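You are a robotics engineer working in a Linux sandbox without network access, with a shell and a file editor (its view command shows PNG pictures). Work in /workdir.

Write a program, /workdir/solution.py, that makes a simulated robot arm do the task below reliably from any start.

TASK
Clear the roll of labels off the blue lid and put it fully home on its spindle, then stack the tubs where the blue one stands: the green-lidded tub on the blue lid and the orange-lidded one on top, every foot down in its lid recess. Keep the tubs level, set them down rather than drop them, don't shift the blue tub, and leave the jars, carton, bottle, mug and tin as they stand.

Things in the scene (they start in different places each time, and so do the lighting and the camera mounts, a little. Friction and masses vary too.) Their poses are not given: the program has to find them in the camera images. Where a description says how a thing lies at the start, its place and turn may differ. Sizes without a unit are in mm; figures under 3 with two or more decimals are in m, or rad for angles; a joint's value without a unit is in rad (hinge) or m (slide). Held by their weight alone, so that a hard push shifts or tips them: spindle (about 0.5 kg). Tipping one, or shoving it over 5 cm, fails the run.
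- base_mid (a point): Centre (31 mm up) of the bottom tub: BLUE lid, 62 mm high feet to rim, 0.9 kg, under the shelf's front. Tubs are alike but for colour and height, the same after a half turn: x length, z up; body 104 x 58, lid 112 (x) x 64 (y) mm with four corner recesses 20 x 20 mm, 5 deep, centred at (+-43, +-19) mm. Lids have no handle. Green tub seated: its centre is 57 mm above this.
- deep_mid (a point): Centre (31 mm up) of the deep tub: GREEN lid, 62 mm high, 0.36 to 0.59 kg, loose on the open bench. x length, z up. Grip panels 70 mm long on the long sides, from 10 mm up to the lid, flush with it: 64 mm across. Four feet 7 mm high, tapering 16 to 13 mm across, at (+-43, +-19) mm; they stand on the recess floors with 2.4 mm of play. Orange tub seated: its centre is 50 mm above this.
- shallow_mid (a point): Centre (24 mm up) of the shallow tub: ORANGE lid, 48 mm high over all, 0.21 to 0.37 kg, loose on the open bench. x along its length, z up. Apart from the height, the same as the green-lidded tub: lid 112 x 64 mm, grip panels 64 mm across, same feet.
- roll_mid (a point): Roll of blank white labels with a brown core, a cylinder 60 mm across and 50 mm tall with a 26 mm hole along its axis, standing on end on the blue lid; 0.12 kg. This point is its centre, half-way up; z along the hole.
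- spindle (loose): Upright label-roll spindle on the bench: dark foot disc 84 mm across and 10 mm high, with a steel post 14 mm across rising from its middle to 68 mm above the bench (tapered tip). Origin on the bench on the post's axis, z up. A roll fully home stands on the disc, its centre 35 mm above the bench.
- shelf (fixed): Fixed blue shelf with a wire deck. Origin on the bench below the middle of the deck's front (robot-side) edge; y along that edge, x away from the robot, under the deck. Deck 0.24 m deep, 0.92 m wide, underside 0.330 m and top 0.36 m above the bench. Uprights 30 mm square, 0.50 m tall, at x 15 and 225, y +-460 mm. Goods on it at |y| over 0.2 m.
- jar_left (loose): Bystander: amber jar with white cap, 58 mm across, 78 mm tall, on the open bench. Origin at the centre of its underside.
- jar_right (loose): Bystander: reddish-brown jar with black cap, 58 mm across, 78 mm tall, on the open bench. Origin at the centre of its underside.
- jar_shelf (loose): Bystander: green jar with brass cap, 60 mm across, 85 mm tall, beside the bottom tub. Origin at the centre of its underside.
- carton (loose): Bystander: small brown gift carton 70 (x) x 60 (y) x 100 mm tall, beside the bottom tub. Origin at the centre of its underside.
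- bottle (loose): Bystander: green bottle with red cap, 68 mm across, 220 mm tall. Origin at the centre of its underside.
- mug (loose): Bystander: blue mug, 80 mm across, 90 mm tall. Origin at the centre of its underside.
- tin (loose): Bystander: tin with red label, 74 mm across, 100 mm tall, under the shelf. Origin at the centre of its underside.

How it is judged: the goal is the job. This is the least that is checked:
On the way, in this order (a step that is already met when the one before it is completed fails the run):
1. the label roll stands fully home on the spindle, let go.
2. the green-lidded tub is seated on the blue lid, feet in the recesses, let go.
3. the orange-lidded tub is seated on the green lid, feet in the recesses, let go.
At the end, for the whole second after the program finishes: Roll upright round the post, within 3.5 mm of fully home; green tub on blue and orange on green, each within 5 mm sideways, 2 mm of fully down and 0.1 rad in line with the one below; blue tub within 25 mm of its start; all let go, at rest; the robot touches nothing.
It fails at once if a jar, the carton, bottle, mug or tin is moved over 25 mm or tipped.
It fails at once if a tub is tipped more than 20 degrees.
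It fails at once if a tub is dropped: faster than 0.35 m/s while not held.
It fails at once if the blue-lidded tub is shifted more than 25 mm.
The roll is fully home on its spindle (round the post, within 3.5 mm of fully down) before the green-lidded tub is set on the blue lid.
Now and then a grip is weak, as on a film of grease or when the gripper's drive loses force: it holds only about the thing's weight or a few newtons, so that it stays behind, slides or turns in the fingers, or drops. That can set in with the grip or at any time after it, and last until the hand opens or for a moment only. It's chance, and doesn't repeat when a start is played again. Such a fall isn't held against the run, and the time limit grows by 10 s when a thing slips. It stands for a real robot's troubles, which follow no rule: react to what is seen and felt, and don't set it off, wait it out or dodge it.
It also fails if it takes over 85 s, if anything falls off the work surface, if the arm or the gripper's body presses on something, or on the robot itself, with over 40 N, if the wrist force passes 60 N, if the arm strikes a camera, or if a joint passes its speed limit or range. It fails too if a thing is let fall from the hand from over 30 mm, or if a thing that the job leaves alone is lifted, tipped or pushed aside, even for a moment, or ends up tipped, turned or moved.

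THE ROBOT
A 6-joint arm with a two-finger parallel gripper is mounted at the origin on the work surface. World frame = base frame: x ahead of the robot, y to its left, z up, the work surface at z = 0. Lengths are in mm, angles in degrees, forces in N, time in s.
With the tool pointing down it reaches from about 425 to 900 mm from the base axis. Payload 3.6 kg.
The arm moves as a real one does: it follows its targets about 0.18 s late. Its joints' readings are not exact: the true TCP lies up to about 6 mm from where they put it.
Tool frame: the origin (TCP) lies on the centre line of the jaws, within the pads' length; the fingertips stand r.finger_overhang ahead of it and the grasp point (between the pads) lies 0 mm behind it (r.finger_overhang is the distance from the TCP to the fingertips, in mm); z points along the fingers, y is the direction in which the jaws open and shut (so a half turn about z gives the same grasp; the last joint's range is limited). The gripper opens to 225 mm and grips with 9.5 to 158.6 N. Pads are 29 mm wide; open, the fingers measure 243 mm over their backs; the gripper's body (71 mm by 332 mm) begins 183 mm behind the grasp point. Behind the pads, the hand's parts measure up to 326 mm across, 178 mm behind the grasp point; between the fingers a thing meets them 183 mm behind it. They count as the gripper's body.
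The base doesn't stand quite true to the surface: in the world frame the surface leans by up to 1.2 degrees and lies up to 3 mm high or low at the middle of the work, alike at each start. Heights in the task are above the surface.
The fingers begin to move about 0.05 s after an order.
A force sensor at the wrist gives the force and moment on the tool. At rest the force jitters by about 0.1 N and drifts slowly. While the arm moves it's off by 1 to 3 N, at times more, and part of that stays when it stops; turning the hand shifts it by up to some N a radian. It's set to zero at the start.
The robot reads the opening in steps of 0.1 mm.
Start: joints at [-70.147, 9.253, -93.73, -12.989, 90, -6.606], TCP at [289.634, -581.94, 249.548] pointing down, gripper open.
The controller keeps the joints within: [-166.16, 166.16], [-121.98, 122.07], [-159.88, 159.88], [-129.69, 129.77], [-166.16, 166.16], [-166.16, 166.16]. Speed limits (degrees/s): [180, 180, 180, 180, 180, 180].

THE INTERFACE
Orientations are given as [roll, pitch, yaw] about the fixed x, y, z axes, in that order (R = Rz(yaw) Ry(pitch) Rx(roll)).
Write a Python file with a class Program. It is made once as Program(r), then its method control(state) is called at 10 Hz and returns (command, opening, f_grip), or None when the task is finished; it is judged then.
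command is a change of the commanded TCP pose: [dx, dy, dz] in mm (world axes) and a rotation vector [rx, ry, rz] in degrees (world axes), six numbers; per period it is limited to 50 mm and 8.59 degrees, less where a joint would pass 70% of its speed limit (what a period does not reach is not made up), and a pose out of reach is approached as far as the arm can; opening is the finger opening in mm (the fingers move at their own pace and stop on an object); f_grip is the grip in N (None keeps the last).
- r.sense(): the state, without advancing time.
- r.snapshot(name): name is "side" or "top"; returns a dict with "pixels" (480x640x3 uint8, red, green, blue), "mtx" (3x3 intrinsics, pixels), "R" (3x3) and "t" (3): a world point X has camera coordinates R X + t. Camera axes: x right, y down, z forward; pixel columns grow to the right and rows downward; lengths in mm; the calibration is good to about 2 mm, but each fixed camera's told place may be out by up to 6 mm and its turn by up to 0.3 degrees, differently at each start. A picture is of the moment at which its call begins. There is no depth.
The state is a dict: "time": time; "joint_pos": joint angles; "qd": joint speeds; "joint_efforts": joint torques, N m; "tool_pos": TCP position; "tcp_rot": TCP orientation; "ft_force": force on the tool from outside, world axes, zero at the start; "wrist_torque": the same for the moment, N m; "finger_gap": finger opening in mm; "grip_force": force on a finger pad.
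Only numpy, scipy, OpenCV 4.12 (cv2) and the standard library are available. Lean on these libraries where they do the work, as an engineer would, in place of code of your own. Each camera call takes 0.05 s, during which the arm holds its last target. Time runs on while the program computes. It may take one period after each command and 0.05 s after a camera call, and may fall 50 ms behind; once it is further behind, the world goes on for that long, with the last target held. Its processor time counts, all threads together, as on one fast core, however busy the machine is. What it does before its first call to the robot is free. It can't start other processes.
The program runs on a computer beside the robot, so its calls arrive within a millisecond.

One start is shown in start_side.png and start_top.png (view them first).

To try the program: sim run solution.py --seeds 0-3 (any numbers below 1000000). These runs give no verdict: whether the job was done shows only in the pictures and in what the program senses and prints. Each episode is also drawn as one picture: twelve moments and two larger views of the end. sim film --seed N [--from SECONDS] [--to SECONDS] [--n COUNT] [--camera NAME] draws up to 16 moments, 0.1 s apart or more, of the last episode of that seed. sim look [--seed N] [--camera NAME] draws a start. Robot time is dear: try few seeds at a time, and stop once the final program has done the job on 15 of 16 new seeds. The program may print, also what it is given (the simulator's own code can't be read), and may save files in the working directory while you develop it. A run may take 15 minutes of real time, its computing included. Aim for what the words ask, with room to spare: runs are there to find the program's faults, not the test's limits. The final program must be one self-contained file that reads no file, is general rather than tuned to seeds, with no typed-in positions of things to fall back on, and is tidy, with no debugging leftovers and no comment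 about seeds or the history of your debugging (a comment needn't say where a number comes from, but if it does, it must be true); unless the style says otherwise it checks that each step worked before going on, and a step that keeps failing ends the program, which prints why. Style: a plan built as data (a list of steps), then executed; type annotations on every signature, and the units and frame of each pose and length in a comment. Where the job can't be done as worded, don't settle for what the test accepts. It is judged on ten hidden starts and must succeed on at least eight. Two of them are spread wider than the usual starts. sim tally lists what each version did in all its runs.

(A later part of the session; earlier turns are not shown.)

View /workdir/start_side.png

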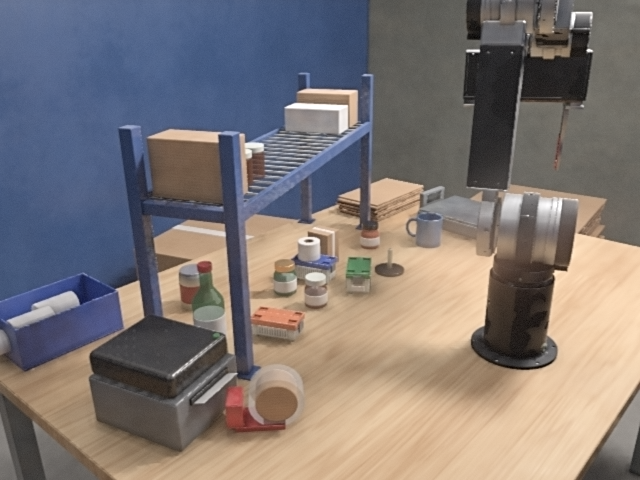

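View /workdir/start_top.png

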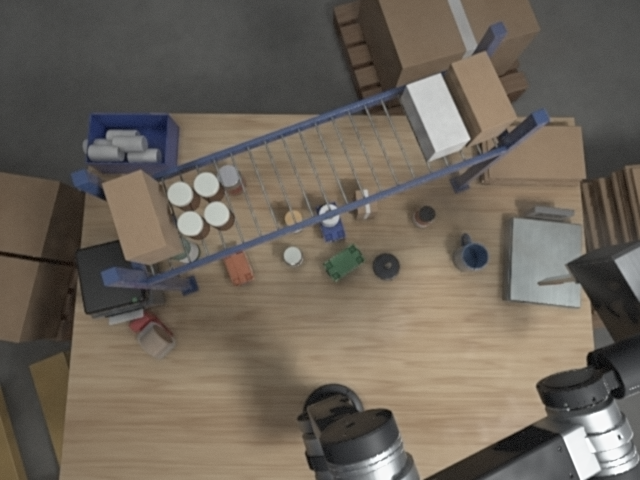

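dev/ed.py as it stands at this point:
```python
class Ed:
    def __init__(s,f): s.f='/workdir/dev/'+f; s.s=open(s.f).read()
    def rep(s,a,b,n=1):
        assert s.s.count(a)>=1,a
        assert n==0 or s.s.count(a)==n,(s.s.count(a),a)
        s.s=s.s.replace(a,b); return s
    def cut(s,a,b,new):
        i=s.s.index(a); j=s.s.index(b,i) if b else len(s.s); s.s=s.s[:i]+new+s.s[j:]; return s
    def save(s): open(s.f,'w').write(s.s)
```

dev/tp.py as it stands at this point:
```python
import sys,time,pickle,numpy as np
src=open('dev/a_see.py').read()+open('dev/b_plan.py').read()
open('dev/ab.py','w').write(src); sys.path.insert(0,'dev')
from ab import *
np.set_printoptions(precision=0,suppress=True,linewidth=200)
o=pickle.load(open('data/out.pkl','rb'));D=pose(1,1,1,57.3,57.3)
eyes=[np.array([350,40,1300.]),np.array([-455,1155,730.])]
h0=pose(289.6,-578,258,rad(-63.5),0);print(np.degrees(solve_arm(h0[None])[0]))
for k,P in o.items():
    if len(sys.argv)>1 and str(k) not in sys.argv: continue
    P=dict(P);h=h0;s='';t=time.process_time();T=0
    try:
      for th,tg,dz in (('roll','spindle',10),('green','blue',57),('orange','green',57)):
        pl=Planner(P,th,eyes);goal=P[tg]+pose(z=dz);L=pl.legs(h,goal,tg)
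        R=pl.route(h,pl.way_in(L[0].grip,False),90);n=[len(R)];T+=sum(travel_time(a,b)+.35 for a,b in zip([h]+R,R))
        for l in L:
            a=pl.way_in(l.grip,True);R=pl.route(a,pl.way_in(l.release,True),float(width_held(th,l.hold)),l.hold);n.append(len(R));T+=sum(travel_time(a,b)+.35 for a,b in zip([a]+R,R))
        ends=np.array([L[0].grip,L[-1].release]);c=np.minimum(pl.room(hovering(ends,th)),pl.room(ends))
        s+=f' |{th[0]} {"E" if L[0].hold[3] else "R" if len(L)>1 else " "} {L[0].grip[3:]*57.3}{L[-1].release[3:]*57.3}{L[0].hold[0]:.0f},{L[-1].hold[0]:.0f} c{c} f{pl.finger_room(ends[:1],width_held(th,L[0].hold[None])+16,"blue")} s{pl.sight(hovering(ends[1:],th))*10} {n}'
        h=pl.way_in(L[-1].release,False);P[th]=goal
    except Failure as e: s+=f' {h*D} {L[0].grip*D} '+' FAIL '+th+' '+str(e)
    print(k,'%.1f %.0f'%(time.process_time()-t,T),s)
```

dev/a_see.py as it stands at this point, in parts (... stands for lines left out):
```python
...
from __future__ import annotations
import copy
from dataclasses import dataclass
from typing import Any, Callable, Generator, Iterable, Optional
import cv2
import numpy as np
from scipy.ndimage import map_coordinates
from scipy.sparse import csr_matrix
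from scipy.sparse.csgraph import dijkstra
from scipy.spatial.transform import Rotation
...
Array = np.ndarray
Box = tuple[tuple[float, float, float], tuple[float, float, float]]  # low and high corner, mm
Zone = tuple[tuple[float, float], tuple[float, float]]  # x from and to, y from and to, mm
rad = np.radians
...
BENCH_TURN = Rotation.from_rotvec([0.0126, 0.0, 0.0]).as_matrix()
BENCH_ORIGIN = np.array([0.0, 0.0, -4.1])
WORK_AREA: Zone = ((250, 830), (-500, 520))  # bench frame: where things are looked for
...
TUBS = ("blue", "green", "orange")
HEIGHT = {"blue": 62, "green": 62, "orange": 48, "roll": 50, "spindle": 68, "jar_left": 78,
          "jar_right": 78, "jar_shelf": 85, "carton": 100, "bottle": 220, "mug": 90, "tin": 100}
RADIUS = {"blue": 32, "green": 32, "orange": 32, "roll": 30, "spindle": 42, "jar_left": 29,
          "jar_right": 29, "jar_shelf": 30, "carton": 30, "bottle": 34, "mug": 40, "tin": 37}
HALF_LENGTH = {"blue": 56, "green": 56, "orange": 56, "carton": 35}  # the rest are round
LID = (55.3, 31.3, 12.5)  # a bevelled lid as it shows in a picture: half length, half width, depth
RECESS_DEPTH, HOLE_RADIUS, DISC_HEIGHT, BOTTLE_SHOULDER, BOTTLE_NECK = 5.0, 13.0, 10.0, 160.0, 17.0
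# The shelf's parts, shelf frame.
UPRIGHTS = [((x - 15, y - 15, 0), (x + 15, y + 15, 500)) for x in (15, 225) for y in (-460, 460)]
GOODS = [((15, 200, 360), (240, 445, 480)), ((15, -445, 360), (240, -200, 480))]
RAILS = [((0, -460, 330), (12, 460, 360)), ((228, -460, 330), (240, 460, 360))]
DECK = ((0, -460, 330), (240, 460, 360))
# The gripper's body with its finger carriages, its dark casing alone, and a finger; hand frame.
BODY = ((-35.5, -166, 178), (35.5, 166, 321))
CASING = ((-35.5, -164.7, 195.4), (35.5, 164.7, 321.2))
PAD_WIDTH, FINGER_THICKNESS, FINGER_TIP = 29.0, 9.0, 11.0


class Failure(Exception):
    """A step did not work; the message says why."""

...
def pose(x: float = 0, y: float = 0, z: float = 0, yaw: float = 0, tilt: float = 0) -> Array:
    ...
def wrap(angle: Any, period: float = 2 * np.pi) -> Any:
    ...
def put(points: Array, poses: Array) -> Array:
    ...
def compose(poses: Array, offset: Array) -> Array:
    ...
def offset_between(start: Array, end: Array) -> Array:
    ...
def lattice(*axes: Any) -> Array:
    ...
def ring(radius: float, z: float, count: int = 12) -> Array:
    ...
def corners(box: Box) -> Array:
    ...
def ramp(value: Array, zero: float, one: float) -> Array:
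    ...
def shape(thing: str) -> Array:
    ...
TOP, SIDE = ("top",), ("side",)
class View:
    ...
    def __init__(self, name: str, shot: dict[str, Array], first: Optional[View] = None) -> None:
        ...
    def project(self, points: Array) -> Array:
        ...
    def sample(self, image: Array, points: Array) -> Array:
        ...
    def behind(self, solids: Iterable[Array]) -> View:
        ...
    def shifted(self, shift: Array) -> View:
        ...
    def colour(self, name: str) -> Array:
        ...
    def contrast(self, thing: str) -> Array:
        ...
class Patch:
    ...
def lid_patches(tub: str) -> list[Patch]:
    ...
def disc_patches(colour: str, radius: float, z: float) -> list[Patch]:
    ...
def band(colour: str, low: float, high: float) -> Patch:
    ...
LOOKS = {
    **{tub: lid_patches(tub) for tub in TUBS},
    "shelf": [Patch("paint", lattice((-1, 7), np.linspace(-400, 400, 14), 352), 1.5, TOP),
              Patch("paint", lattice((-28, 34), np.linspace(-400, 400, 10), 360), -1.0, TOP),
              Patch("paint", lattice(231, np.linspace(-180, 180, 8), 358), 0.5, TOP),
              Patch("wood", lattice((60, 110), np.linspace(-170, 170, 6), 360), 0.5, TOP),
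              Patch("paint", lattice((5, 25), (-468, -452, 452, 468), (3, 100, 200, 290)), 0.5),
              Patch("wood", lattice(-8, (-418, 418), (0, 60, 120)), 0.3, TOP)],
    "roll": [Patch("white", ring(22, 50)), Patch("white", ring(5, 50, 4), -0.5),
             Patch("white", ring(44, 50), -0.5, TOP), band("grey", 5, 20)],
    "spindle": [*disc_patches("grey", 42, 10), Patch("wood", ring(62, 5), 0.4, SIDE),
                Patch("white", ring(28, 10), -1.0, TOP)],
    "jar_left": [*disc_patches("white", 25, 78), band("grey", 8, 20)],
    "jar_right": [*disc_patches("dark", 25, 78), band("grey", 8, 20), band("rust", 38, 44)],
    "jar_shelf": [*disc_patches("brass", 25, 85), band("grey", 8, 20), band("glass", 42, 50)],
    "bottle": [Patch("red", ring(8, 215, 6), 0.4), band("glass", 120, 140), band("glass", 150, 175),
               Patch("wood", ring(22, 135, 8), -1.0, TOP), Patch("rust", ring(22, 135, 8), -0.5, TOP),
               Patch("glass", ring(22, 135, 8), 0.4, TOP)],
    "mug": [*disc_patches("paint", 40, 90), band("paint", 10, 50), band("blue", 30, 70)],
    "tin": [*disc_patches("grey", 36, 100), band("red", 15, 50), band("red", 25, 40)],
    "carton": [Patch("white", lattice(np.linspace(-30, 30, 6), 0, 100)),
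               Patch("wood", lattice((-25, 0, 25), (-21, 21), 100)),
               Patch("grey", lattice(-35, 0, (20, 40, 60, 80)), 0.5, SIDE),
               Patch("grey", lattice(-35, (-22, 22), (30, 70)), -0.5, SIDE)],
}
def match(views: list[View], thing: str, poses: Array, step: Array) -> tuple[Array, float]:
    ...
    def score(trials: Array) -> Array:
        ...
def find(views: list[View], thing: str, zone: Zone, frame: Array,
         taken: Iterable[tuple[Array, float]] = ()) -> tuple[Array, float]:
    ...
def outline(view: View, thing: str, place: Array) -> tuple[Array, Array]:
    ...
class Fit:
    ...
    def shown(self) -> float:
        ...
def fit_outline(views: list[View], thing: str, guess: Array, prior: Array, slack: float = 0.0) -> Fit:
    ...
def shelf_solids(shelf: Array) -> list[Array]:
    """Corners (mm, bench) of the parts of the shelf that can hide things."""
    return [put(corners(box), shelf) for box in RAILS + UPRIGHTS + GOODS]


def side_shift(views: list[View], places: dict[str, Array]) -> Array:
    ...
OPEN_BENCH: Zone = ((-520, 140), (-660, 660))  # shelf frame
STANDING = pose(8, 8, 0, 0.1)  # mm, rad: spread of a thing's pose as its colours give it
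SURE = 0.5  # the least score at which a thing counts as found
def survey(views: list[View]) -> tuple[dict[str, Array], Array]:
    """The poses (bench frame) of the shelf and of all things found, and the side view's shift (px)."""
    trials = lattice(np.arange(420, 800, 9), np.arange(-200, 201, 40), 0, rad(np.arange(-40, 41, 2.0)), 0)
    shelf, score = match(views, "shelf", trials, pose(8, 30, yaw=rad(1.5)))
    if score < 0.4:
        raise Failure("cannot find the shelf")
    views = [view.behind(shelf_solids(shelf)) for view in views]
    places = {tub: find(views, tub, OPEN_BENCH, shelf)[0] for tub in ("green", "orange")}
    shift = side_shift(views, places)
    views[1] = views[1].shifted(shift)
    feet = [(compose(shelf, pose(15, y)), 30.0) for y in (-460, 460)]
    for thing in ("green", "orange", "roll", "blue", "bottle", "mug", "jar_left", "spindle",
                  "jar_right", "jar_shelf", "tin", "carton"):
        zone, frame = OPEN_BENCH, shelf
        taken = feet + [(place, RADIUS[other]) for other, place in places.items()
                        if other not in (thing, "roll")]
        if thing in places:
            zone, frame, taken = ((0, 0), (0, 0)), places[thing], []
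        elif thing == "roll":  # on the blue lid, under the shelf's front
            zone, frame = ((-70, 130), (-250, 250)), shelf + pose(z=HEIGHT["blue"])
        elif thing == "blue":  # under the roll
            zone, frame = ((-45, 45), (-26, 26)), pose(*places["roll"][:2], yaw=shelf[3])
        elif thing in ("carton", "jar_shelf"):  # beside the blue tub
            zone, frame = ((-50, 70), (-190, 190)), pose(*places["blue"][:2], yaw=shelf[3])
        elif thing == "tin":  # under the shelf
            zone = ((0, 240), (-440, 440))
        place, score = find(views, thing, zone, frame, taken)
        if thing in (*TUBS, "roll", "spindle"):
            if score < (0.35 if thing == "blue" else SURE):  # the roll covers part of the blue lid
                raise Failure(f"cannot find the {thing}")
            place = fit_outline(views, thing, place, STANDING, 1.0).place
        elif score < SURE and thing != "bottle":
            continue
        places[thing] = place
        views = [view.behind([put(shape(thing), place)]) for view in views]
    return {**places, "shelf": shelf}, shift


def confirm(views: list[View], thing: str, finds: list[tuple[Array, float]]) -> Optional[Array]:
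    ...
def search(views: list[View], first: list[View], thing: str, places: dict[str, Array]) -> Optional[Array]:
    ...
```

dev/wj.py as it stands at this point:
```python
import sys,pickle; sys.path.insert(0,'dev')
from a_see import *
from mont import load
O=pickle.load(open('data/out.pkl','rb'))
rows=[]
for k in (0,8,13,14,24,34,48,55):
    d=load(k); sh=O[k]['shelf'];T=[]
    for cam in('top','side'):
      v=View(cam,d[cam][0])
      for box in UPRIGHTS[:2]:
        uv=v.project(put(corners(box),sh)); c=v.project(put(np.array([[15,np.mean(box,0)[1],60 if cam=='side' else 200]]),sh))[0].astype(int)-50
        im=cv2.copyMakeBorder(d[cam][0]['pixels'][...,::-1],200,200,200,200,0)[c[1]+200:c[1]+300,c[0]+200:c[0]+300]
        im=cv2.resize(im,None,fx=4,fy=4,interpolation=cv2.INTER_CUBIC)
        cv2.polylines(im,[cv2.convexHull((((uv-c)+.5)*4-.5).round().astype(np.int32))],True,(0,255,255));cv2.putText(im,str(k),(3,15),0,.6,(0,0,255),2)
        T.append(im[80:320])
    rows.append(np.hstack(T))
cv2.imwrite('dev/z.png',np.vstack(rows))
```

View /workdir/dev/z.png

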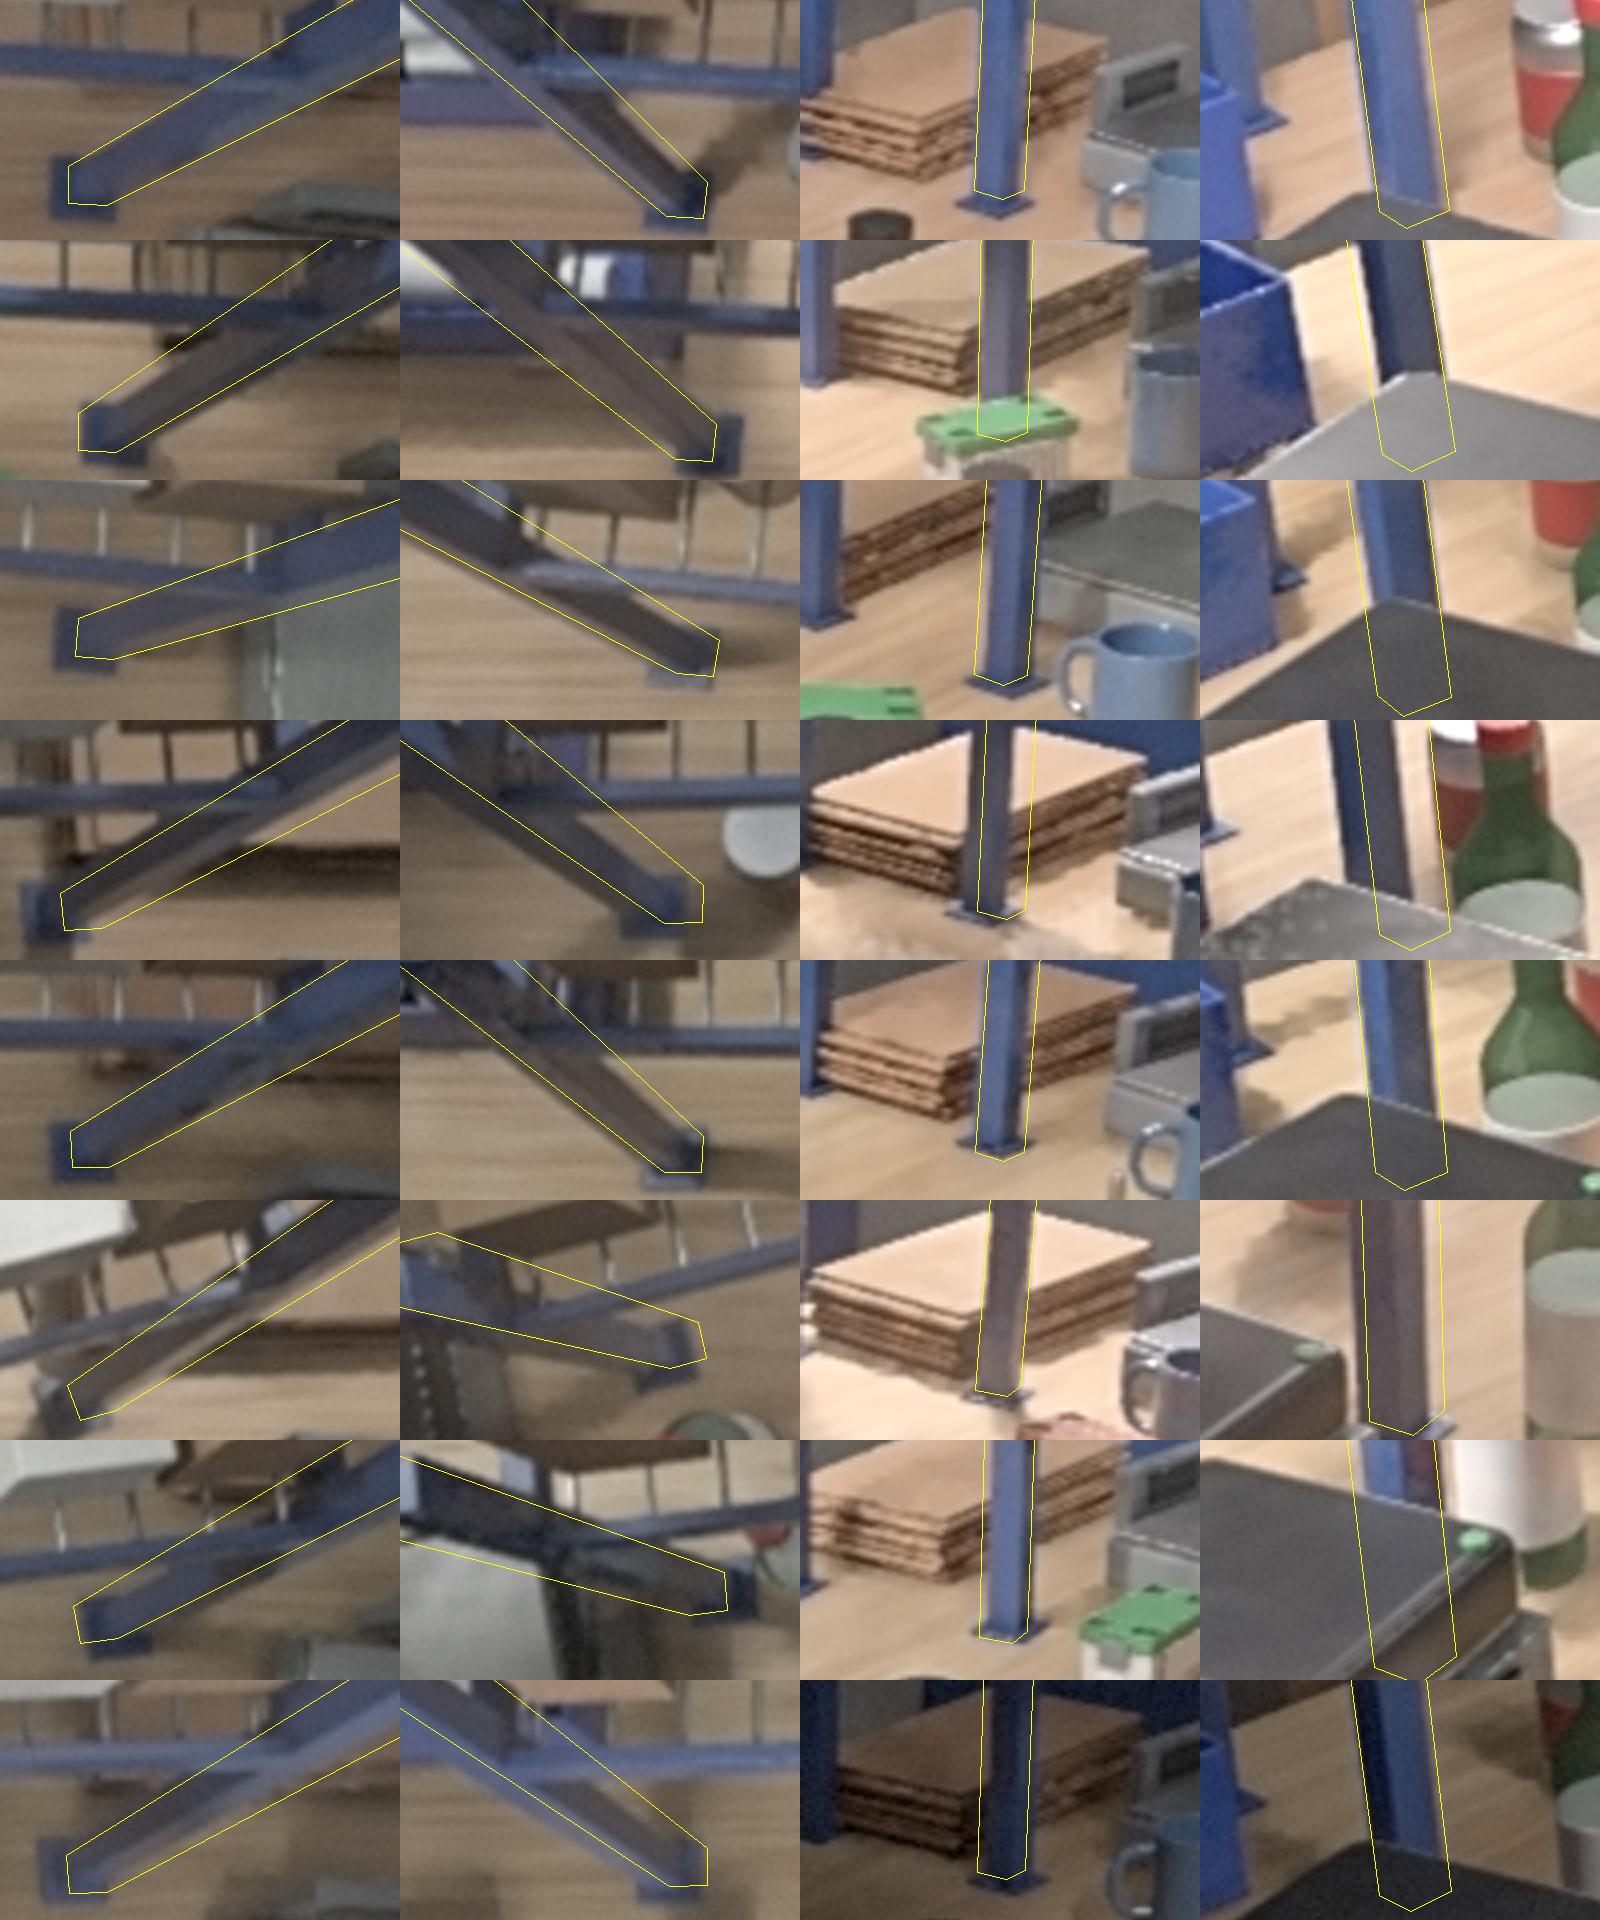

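```bash
cd /workdir && export OMP_NUM_THREADS=1 OPENBLAS_NUM_THREADS=1; cp data/out.pkl data/out_old.pkl; python3 - <<'E'
import sys; sys.path.insert(0,'dev')
from ed import Ed
e=Ed('dev/a_see.py')
e.rep('''DECK = ((0, -460, 330), (240, 460, 360))
''','''DECK = ((0, -460, 330), (240, 460, 360))
WIRE_PITCH, WIRE_Z = 42.86, 357.0  # measured in the top picture; one wire lies at y = 0
WIRES = [((12, y - 1.5, WIRE_Z), (228, y + 1.5, WIRE_Z)) for y in WIRE_PITCH * np.arange(-5, 6)]
''')
e.rep("RAILS + UPRIGHTS + GOODS]\n",'''RAILS + UPRIGHTS + GOODS + WIRES]


def find_shelf(views: list[View]) -> Array:
    """The shelf's pose (bench frame), from its paint and, along its edge, from its wires."""
    trials = lattice(np.arange(420, 800, 9), np.arange(-200, 201, 40), 0, rad(np.arange(-40, 41, 2.0)), 0)
    shelf, score = match(views, "shelf", trials, pose(8, 30, yaw=rad(1.5)))
    if score < 0.4:
        raise Failure("cannot find the shelf")
    along = np.linspace(-4, 4, 400, endpoint=False)  # in wire pitches
    deck = put(lattice(np.arange(25, 215, 3), along * WIRE_PITCH, WIRE_Z), shelf)
    profile = np.median(views[0].sample(views[0].cool, deck).reshape(-1, len(along)), axis=0)
    phase = np.angle(profile @ np.exp(2j * np.pi * along)) / (2 * np.pi)
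    trials = compose(shelf[None], lattice(0, (phase + np.arange(-1, 2)) * WIRE_PITCH, 0, 0, 0))
    return match(views, "shelf", trials, pose(4, yaw=rad(0.6)))[0]
''')
e.rep('''    trials = lattice(np.arange(420, 800, 9), np.arange(-200, 201, 40), 0, rad(np.arange(-40, 41, 2.0)), 0)
    shelf, score = match(views, "shelf", trials, pose(8, 30, yaw=rad(1.5)))
    if score < 0.4:
        raise Failure("cannot find the shelf")
    views = [view.behind(shelf''','''    shelf = find_shelf(views)
    views = [view.behind(shelf''')
e.save()
E
python3 dev/tv.py | awk 'NF>2' | head -70; python3 - <<'E'
import pickle,sys; sys.path.insert(0,'dev')
from a_see import *
np.set_printoptions(precision=1,suppress=True,linewidth=200)
A,B=[pickle.load(open(f'data/{n}.pkl','rb')) for n in('out_old','out')]
for k in A:
    print(k,offset_between(A[k]['shelf'],B[k]['shelf'])[[0,1,3]]*(1,1,57.3),'blue in shelf',offset_between(B[k]['shelf'],B[k]['blue'])[:2],[(t,(B[k][t]-A[k][t])[:2]) if t in B[k] and t in A[k] else t for t in {*A[k],*B[k]} if t!='shelf' and (t not in B[k] or t not in A[k] or abs(B[k][t]-A[k][t])[:2].max()>(1.5 if t in(*TUBS,'roll','spindle') else 8))])
E
sed -i 's/(0,8,13,14,24,34,48,55)/(0,8,15,14,19,34,41,55)/' dev/wj.py; python3 dev/wj.py
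```

View /workdir/dev/z.png

```text
0 0.84 helf 0.65
1 0.82 tin 0.51
2 0.74 ttle 0.65 helf 0.63
3 0.72 ttle 0.65 helf 0.65
4 0.71 ttle 0.68 helf 0.62 tin 0.58
5 0.72 helf 0.60 tin 0.67
6 0.71 ange 0.68 tin 0.66
7 0.71 blue 0.67 mug 0.62 tin 0.64
8 0.77 mug 0.66 helf 0.57
10 0.79 helf 0.46 tin 0.65
11 0.64 ttle 0.68 helf 0.62 tin 0.52 rton 0.66
13 0.68 helf 0.66 tin 0.55
14 0.78 mug 0.66 tin 0.68
15 0.71 mug 0.66 ight 0.67 tin 0.52 rton 0.59
16 0.80 mug 0.64 tin 0.62
17 0.79 tin 0.64
18 0.69 mug 0.57 ight 0.59 helf 0.65
19 0.78 ttle 0.65 helf 0.63 rton 0.63
20 0.75 mug 0.63 tin 0.65 rton 0.64
21 0.80 blue 0.65 helf 0.51 tin 0.67
22 0.79 mug 0.66 tin 0.57
23 0.80 helf 0.66 tin 0.68
24 0.74 ttle 0.70 helf 0.66
25 0.71 blue 0.56 mug 0.58 left 0.69 helf 0.68
26 0.74 helf 0.56 tin 0.66
27 0.75 blue 0.70 helf 0.69 tin 0.61
28 0.78 mug 0.67 helf 0.61 tin 0.59 rton 0.69
29 0.79 helf 0.59 tin 0.65
30 0.70 helf 0.70
31 0.71 ttle 0.66 mug 0.62 helf 0.57 tin 0.67
32 0.70 mug 0.63 tin 0.62
33 0.76 ttle 0.65 helf 0.59
34 0.67 mug 0.56 left 0.67 ight 0.66 helf 0.49 tin 0.57
35 0.76 tin 0.64
36 0.80 blue 0.64 mug 0.63
37 0.85 blue 0.64 mug 0.69 helf 0.44 tin 0.64
38 0.73 helf 0.64 tin 0.54
39 0.83 mug 0.58 left 0.68 tin 0.69
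40 0.77 helf 0.57
41 0.67 blue 0.63 mug 0.63 ight 0.66 helf 0.51 tin 0.69
42 0.76 helf 0.62 tin 0.67
44 0.75 blue 0.64 ttle 0.69 helf 0.64 tin 0.54
45 0.79 ttle 0.66 mug 0.63 helf 0.62 tin 0.64 rton 0.55
46 0.76 mug 0.62 ndle 0.69 helf 0.69 tin 0.59
48 0.70 helf 0.67 tin 0.68
49 0.73 mug 0.62 ight 0.63 tin 0.56
50 0.69 blue 0.68 mug 0.63 tin 0.63
52 0.73 mug 0.65 helf 0.61
53 0.67 ight 0.65 helf 0.69 tin 0.56
54 0.66 helf 0.64 tin 0.61
55 0.77 tin 0.61
57 0.77 helf 0.58
58 0.68 ttle 0.49 tin 0.62
59 0.72 ight 0.69 tin 0.69 rton 0.69
0 [0. 0. 0.] blue in shelf [31.5 88.1] [('orange', array([ 0.7, -1.5])), ('jar_shelf', array([-9.7,  4.4]))]
1 [0. 0. 0.] blue in shelf [24.2 -6. ] []
2 [0. 0. 0.] blue in shelf [27.8 52.5] [('orange', array([-0.4, -1.6]))]
3 [0. 0. 0.] blue in shelf [ 19.3 -19.4] []
4 [0. 0. 0.] blue in shelf [19.3 -4.1] []
5 [0. 0. 0.] blue in shelf [ 28.5 -12. ] []
6 [0. 0. 0.] blue in shelf [31.4 36. ] []
7 [0. 0. 0.] blue in shelf [ 27.6 -11.4] [('jar_shelf', array([11.8, -0.4]))]
8 [0. 0. 0.] blue in shelf [23.6 62. ] [('carton', array([-26.7, 177.8]))]
9 [0. 0. 0.] blue in shelf [31.1 92.5] [('tin', array([-12.2,  -0.2])), ('orange', array([-1.8, -2.3]))]
10 [0. 0. 0.] blue in shelf [19.9 75.8] []
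11 [0. 0. 0.] blue in shelf [ 25.1 -48. ] [('blue', array([ 0.6, -1.9])), ('carton', array([10.2,  5.3])), ('orange', array([-1.7,  1.1]))]
12 [0. 0. 0.] blue in shelf [ 26.3 -64.5] []
13 [0. 0. 0.] blue in shelf [20.6 99.3] [('orange', array([ 0.2, -1.9]))]
14 [0. 0. 0.] blue in shelf [29.1 31.9] []
15 [0. 0. 0.] blue in shelf [ 25.8 -46.4] [('carton', array([  36.8, -232.4]))]
16 [0. 0. 0.] blue in shelf [ 27.3 -84.3] [('orange', array([1.3, 1.5]))]
17 [0. 0. 0.] blue in shelf [ 22.3 -12.9] []
18 [0. 0. 0.] blue in shelf [21.2 37.3] [('blue', array([-0.9, -2.6]))]
19 [0. 0. 0.] blue in shelf [30.6 -0.1] []
20 [0. 0. 0.] blue in shelf [ 25.4 -75.4] [('carton', array([ 9.6, -9.2]))]
21 [0. 0. 0.] blue in shelf [ 28.6 103.6] [('blue', array([0.1, 2.1]))]
22 [0. 0. 0.] blue in shelf [ 24.4 104. ] []
23 [0. 0. 0.] blue in shelf [28.  60.6] []
24 [0. 0. 0.] blue in shelf [27.9 20.5] [('orange', array([ 1.1, -2. ]))]
25 [0. 0. 0.] blue in shelf [ 18.6 -55.9] [('carton', array([11.9, -1.9]))]
26 [0. 0. 0.] blue in shelf [34.5 69.1] []
27 [0. 0. 0.] blue in shelf [32.6 15. ] []
28 [0. 0. 0.] blue in shelf [ 18.2 -84.4] [('orange', array([-1.8,  0.4]))]
29 [0. 0. 0.] blue in shelf [ 32.2 -78.7] [('jar_shelf', array([-0.2,  8. ]))]
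30 [0. 0. 0.] blue in shelf [ 17.6 -24.5] []
31 [0. 0. 0.] blue in shelf [27.6 80.8] []
32 [0. 0. 0.] blue in shelf [ 29.  -19.8] [('carton', array([ 24.6, -13.1])), ('orange', array([ 2.3, -0.8]))]
33 [0. 0. 0.] blue in shelf [ 27.2 102.6] []
34 [0. 0. 0.] blue in shelf [25.5 77. ] []
35 [0. 0. 0.] blue in shelf [ 17.7 -90.8] []
36 [0. 0. 0.] blue in shelf [28.9 -7.2] [('carton', array([32. , -5.6]))]
37 [0. 0. 0.] blue in shelf [ 36.1 -85.2] []
38 [0. 0. 0.] blue in shelf [21.6 -1.9] [('tin', array([235.5, 656.7]))]
39 [0. 0. 0.] blue in shelf [28.1 46.4] []
40 [0. 0. 0.] blue in shelf [29.5 94.4] []
41 [0. 0. 0.] blue in shelf [30.1 -6.6] [('blue', array([-2. ,  3.8]))]
42 [0. 0. 0.] blue in shelf [ 15.1 101.9] []
43 [0. 0. 0.] blue in shelf [ 25.3 -49. ] []
44 [0. 0. 0.] blue in shelf [19.2 78.3] [('orange', array([-1.8, -0.7]))]
45 [0. 0. 0.] blue in shelf [ 36.6 -74.6] [('carton', array([  49.2, -333.2])), ('tin', array([ 6.4, 10.3]))]
46 [0. 0. 0.] blue in shelf [27.3 45.7] [('orange', array([ 1.8, -1. ]))]
47 [0. 0. 0.] blue in shelf [ 33.8 -24.9] [('carton', array([ -48.3, -241.2]))]
48 [0. 0. 0.] blue in shelf [25.8 59.6] [('tin', array([  0.9, -15.8]))]
49 [0. 0. 0.] blue in shelf [19.8 25.6] []
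50 [0. 0. 0.] blue in shelf [  29.9 -105.9] [('orange', array([-1.5,  0.7]))]
51 [0. 0. 0.] blue in shelf [ 32.4 -43.6] []
52 [0. 0. 0.] blue in shelf [ 28.2 105. ] []
53 [0. 0. 0.] blue in shelf [18.8 43.3] []
54 [0. 0. 0.] blue in shelf [27.7 -7.9] [('blue', array([ 0.2, -1.6]))]
55 [0. 0. 0.] blue in shelf [18.9  4.7] []
56 [0. 0. 0.] blue in shelf [ 27.5 -61.3] []
57 [0. 0. 0.] blue in shelf [ 29.7 -44.5] []
58 [0. 0. 0.] blue in shelf [ 19.3 -57.2] []
59 [0. 0. 0.] blue in shelf [ 32.6 -80.7] []
Traceback (most recent call last):
  File "<stdin>", line 3, in <module>
  File "/workdir/dev/ed.py", line 2, in __init__
    def __init__(s,f): s.f='/workdir/dev/'+f; s.s=open(s.f).read()
                                                  ~~~~^^^^^
FileNotFoundError: [Errno 2] No such file or directory: '/workdir/dev/dev/a_see.py'
```

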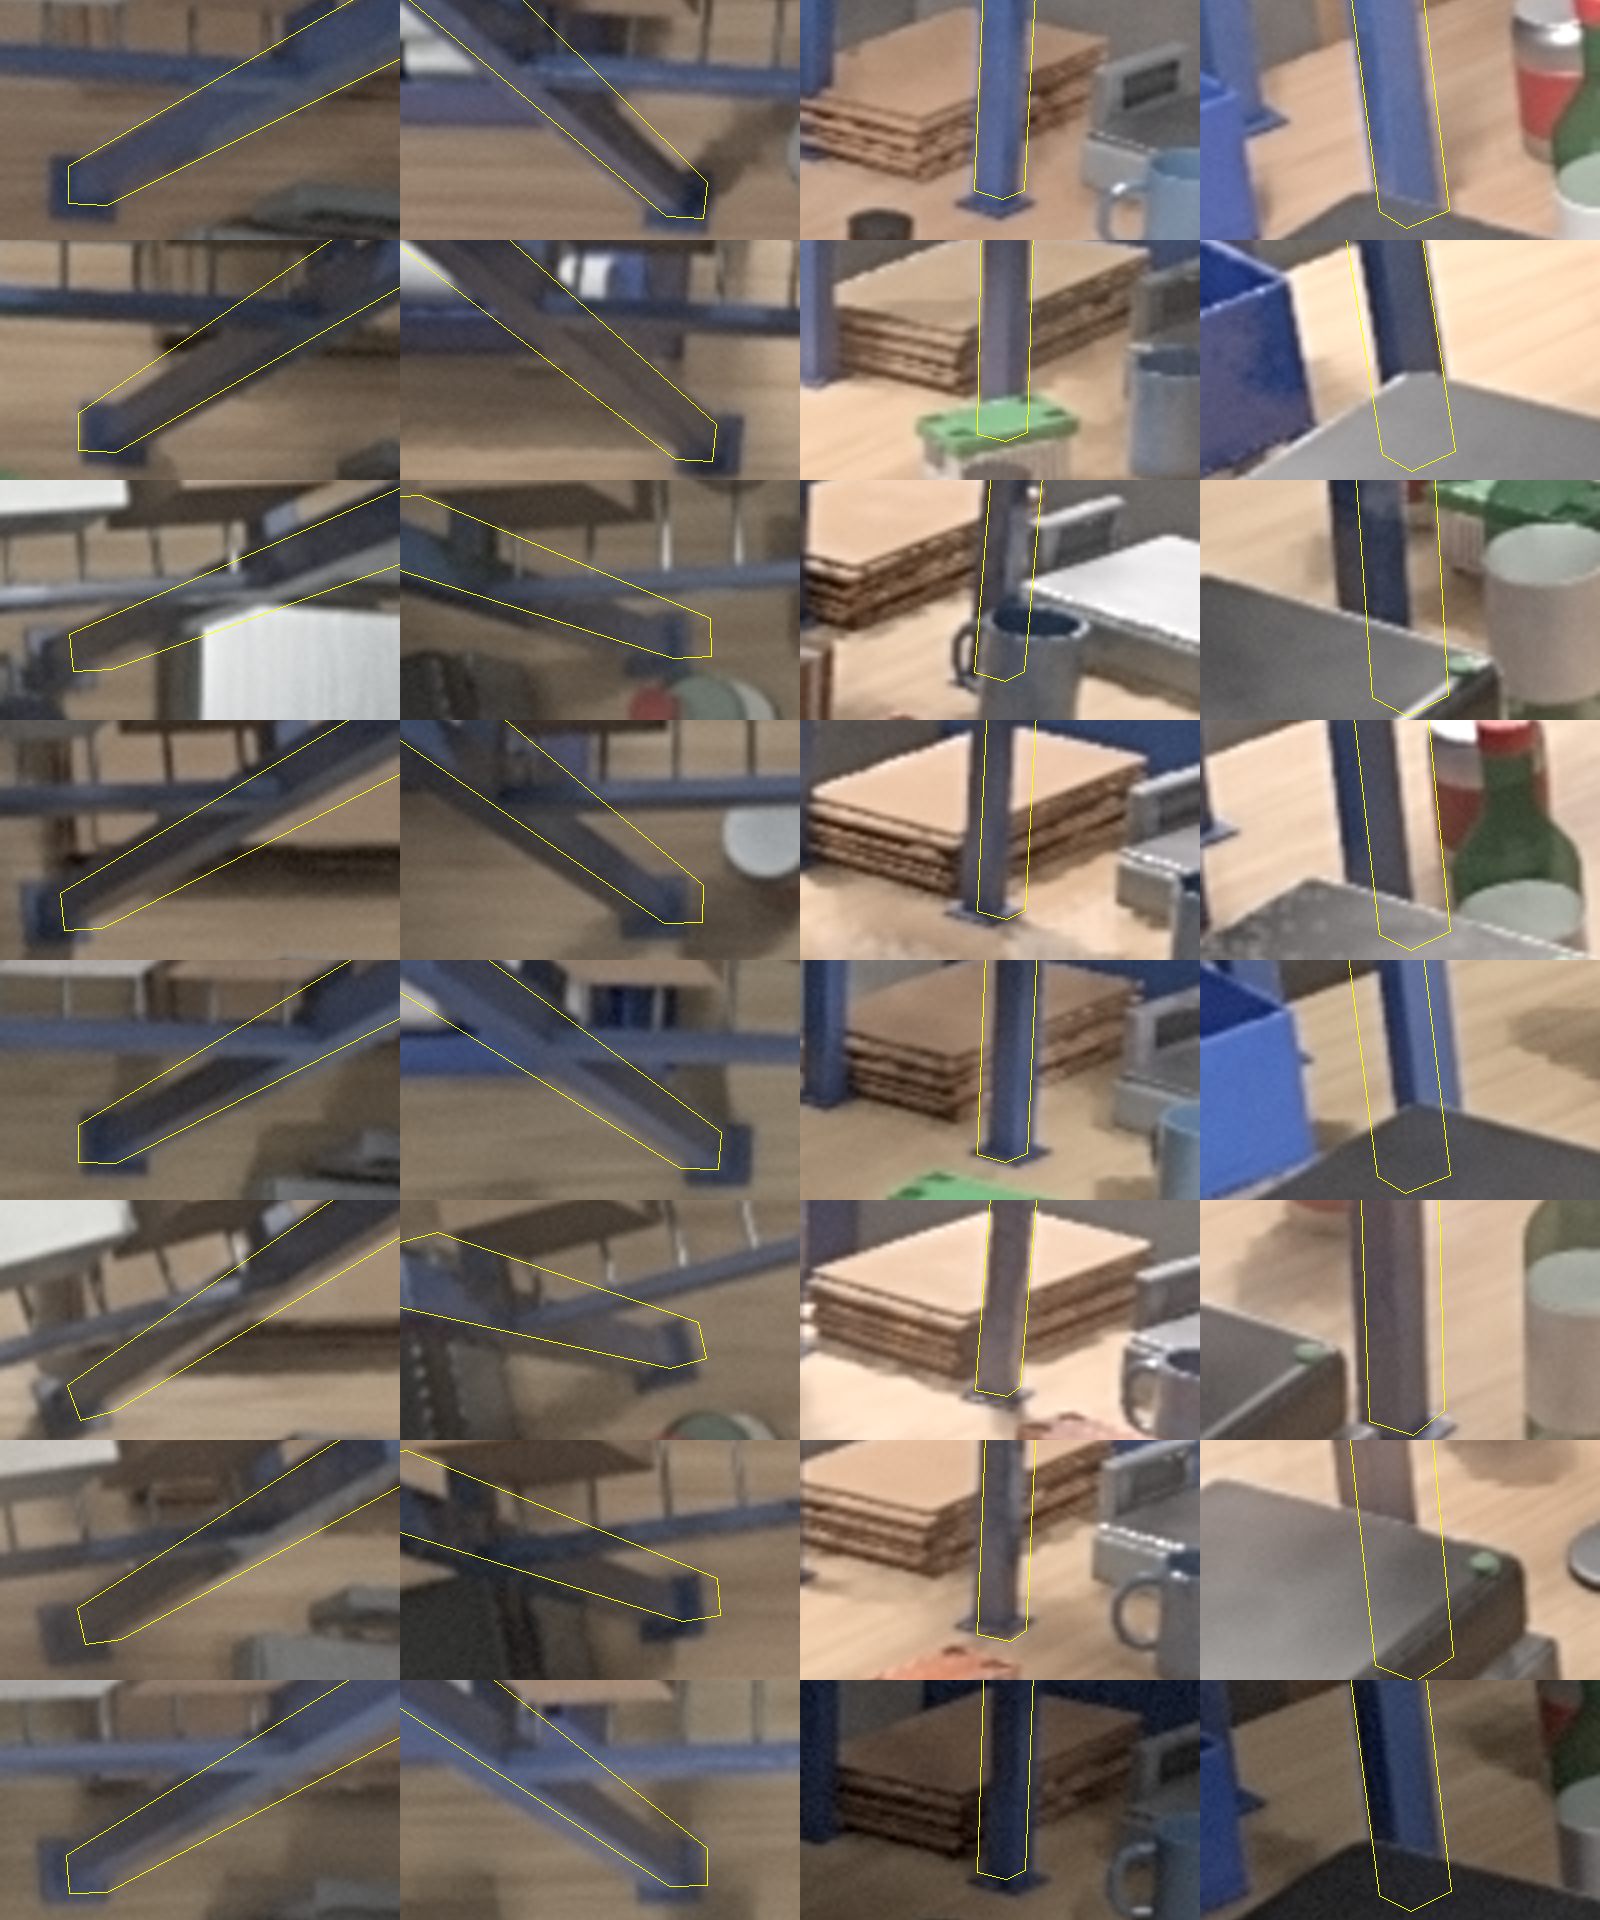

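```bash
cd /workdir && export OMP_NUM_THREADS=1 OPENBLAS_NUM_THREADS=1; cp data/out.pkl data/out_old.pkl; python3 - <<'E'
import sys; sys.path.insert(0,'dev')
from ed import Ed
e=Ed('a_see.py')
e.rep('''DECK = ((0, -460, 330), (240, 460, 360))
''','''DECK = ((0, -460, 330), (240, 460, 360))
WIRE_PITCH, WIRE_Z = 42.86, 357.0  # the pitch is measured in the top picture; one wire lies at y = 0
WIRES = [((12, y - 1.5, WIRE_Z), (228, y + 1.5, WIRE_Z)) for y in WIRE_PITCH * np.arange(-5, 6)]
''')
e.rep('''    trials = lattice(np.arange(420, 800, 9), np.arange(-200, 201, 40), 0, rad(np.arange(-40, 41, 2.0)), 0)
    shelf, score = match(views, "shelf", trials, pose(8, 30, yaw=rad(1.5)))
    if score < 0.4:
        raise Failure("cannot find the shelf")
    views = [view.behind(shelf''','''    shelf = find_shelf(views)
    views = [view.behind(shelf''')
e.rep("RAILS + UPRIGHTS + GOODS]\n",'''RAILS + UPRIGHTS + GOODS + WIRES]


def find_shelf(views: list[View]) -> Array:
    """The shelf's pose (bench frame), from its paint and, along its edge, from its wires."""
    trials = lattice(np.arange(420, 800, 9), np.arange(-200, 201, 40), 0, rad(np.arange(-40, 41, 2.0)), 0)
    shelf, score = match(views, "shelf", trials, pose(8, 30, yaw=rad(1.5)))
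    if score < 0.4:
        raise Failure("cannot find the shelf")
    along = np.linspace(-4, 4, 400, endpoint=False)  # in wire pitches
    deck = put(lattice(np.arange(25, 215, 3), along * WIRE_PITCH, WIRE_Z), shelf)
    profile = np.median(views[0].sample(views[0].cool, deck).reshape(-1, len(along)), axis=0)
    phase = np.angle(profile @ np.exp(2j * np.pi * along)) / (2 * np.pi)
    trials = compose(shelf[None], lattice(0, (phase + np.arange(-1, 2)) * WIRE_PITCH, 0, 0, 0))
    return match(views, "shelf", trials, pose(4, yaw=rad(0.6)))[0]
''')
e.save()
E
python3 dev/tv.py | grep -v '^[0-9]* [0-9]' ; cat > dev/cmp.py <<'E'
import pickle,sys; sys.path.insert(0,'dev')
from a_see import *
np.set_printoptions(precision=1,suppress=True,linewidth=200)
A,B=[pickle.load(open(f'data/{n}.pkl','rb')) for n in('out_old','out')]
for k in A:
    print(k,offset_between(A[k]['shelf'],B[k]['shelf'])[[0,1,3]]*(1,1,57.3),str([(t,(B[k][t]-A[k][t])[:2]) if t in B[k] and t in A[k] else t for t in {*A[k],*B[k]} if t!='shelf' and (t not in B[k] or t not in A[k] or abs(B[k][t]-A[k][t])[:2].max()>(1.5 if t in(*TUBS,'roll','spindle') else 8))]).replace('array',''))
E
python3 dev/cmp.py;python3 dev/wj.py
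```

View /workdir/dev/z.png

```text
0 [ 0.   5.  -0.2] [('jar_shelf', ([12.5, -4.6])), ('carton', ([-8.7,  1.8]))]
1 [ 0.   8.5 -0.1] []
2 [ 0.   8.  -0.2] []
3 [0.  5.9 0. ] []
4 [0.  9.4 0. ] []
5 [ 0.  11.8  0. ] []
6 [ 0.6 10.4  0.1] [('tin', ([0.6, 8.1]))]
7 [-2.4 10.9 -0.2] [('jar_shelf', ([-11.8,  -0.5]))]
8 [  0.  -12.    0.2] []
9 [-0.6 11.  -0.3] []
10 [ 0.6 -9.4  0.1] []
11 [0.6 4.5 0.2] []
12 [-0.   6.4  0.2] []
13 [0.  8.1 0. ] []
14 [ 1.2 22.5  0. ] []
15 [ 0.6 24.5  0.1] [('tin', ([-32.2,  44.7])), ('carton', ([-37. , 225.3]))]
16 [-1.8 12.4  0.2] [('tin', ([-37.3, -12.3])), ('carton', ([ 26.2, -76.8]))]
17 [-0.   8.7 -0.2] []
18 [-0.  -4.6  0.1] [('jar_right', ([9.4, 9.6]))]
19 [  0.6 -14.1  -0. ] []
20 [ 0.  10.1 -0.2] [('carton', ([-9.8,  9.4]))]
21 [-0.6  6.3 -0.4] []
22 [-1.2  5.8  0.1] []
23 [  0.  -10.7  -0.1] []
24 [0.6 7.5 0.1] [('jar_shelf', ([ 9.1, -3.1])), ('orange', ([1.5, 2.2]))]
25 [ 0.6 11.1 -0. ] [('blue', ([-3.1,  3.5]))]
26 [-1.2 11.9 -0. ] [('blue', ([-0.6, -1.8]))]
27 [-0.6  6.8  0.2] [('jar_shelf', ([ 3.5, -8. ]))]
28 [-0.6  9.6 -0.3] [('tin', ([-1.6,  9. ])), ('jar_shelf', ([-0.6,  9.8]))]
29 [-1.4 11.6  0.2] [('tin', ([  0.9, -10.4]))]
30 [0.  9.5 0.1] []
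31 [-1.2  8.6  0.2] [('jar_shelf', ([11.7, -3.8]))]
32 [-0.8  8.7 -0.1] [('carton', ([-25.9,  13.2]))]
33 [-0.6  8.5 -0.1] []
34 [-0.6 20.3  0.4] [('tin', ([11.4, -0.9])), ('carton', ([-5.8, 39.7])), ('jar_right', ([-12. ,  -3.3]))]
35 [-0.8  7.9 -0.1] []
36 [-1.  -7.9 -0.3] [('carton', ([-32.6,   4.5]))]
37 [0.6 8.  0. ] [('carton', ([  -3.6, -170.1]))]
38 [-0.6  7.6 -0.1] []
39 [ 0.8 -9.4 -0.4] [('mug', ([18.5, -2.6]))]
40 [-0.6 12.5  0. ] []
41 [-1.2 21.6  0.3] [('blue', ([ 1.1, -1.8])), ('jar_right', ([-166. ,  247.4]))]
42 [-0.6  7.5 -0.1] []
43 [-1.4  6.7  0. ] [('blue', ([ 3.5, -0.3])), ('tin', ([13.3, -5.1]))]
44 [ 0.   7.8 -0.2] []
45 [ 0.6  7.5 -0.2] [('carton', ([-51.4, 332.9]))]
46 [ -0.8 -10.3   0.3] []
47 [-0.6 10.1 -0.3] []
48 [ -0.  -12.3  -0.1] [('blue', ([5.2, 0.5])), ('tin', ([ 5.4, 16.4]))]
49 [ 0.6 -4.4 -0. ] []
50 [ 0.  -9.7  0.1] []
51 [-1.2 12.7  0.2] []
52 [-0.  14.3  0.3] []
53 [-0.   9.9 -0.1] [('tin', ([ 9. , 17.4]))]
54 [0.  6.5 0. ] [('carton', ([-9.7,  2.2]))]
55 [ 0.6 15.1  0.1] [('blue', ([-1.6,  0.4])), ('bottle', ([-8.3,  5.6]))]
56 [ 0.   7.8 -0.4] []
57 [ 0.  10.2  0.1] []
58 [ 0.  10.   0.1] [('bottle', ([13.6, 29.2]))]
59 [ 0.6 -8.9 -0.2] [('jar_shelf', ([ 0.2, -8.5]))]
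```

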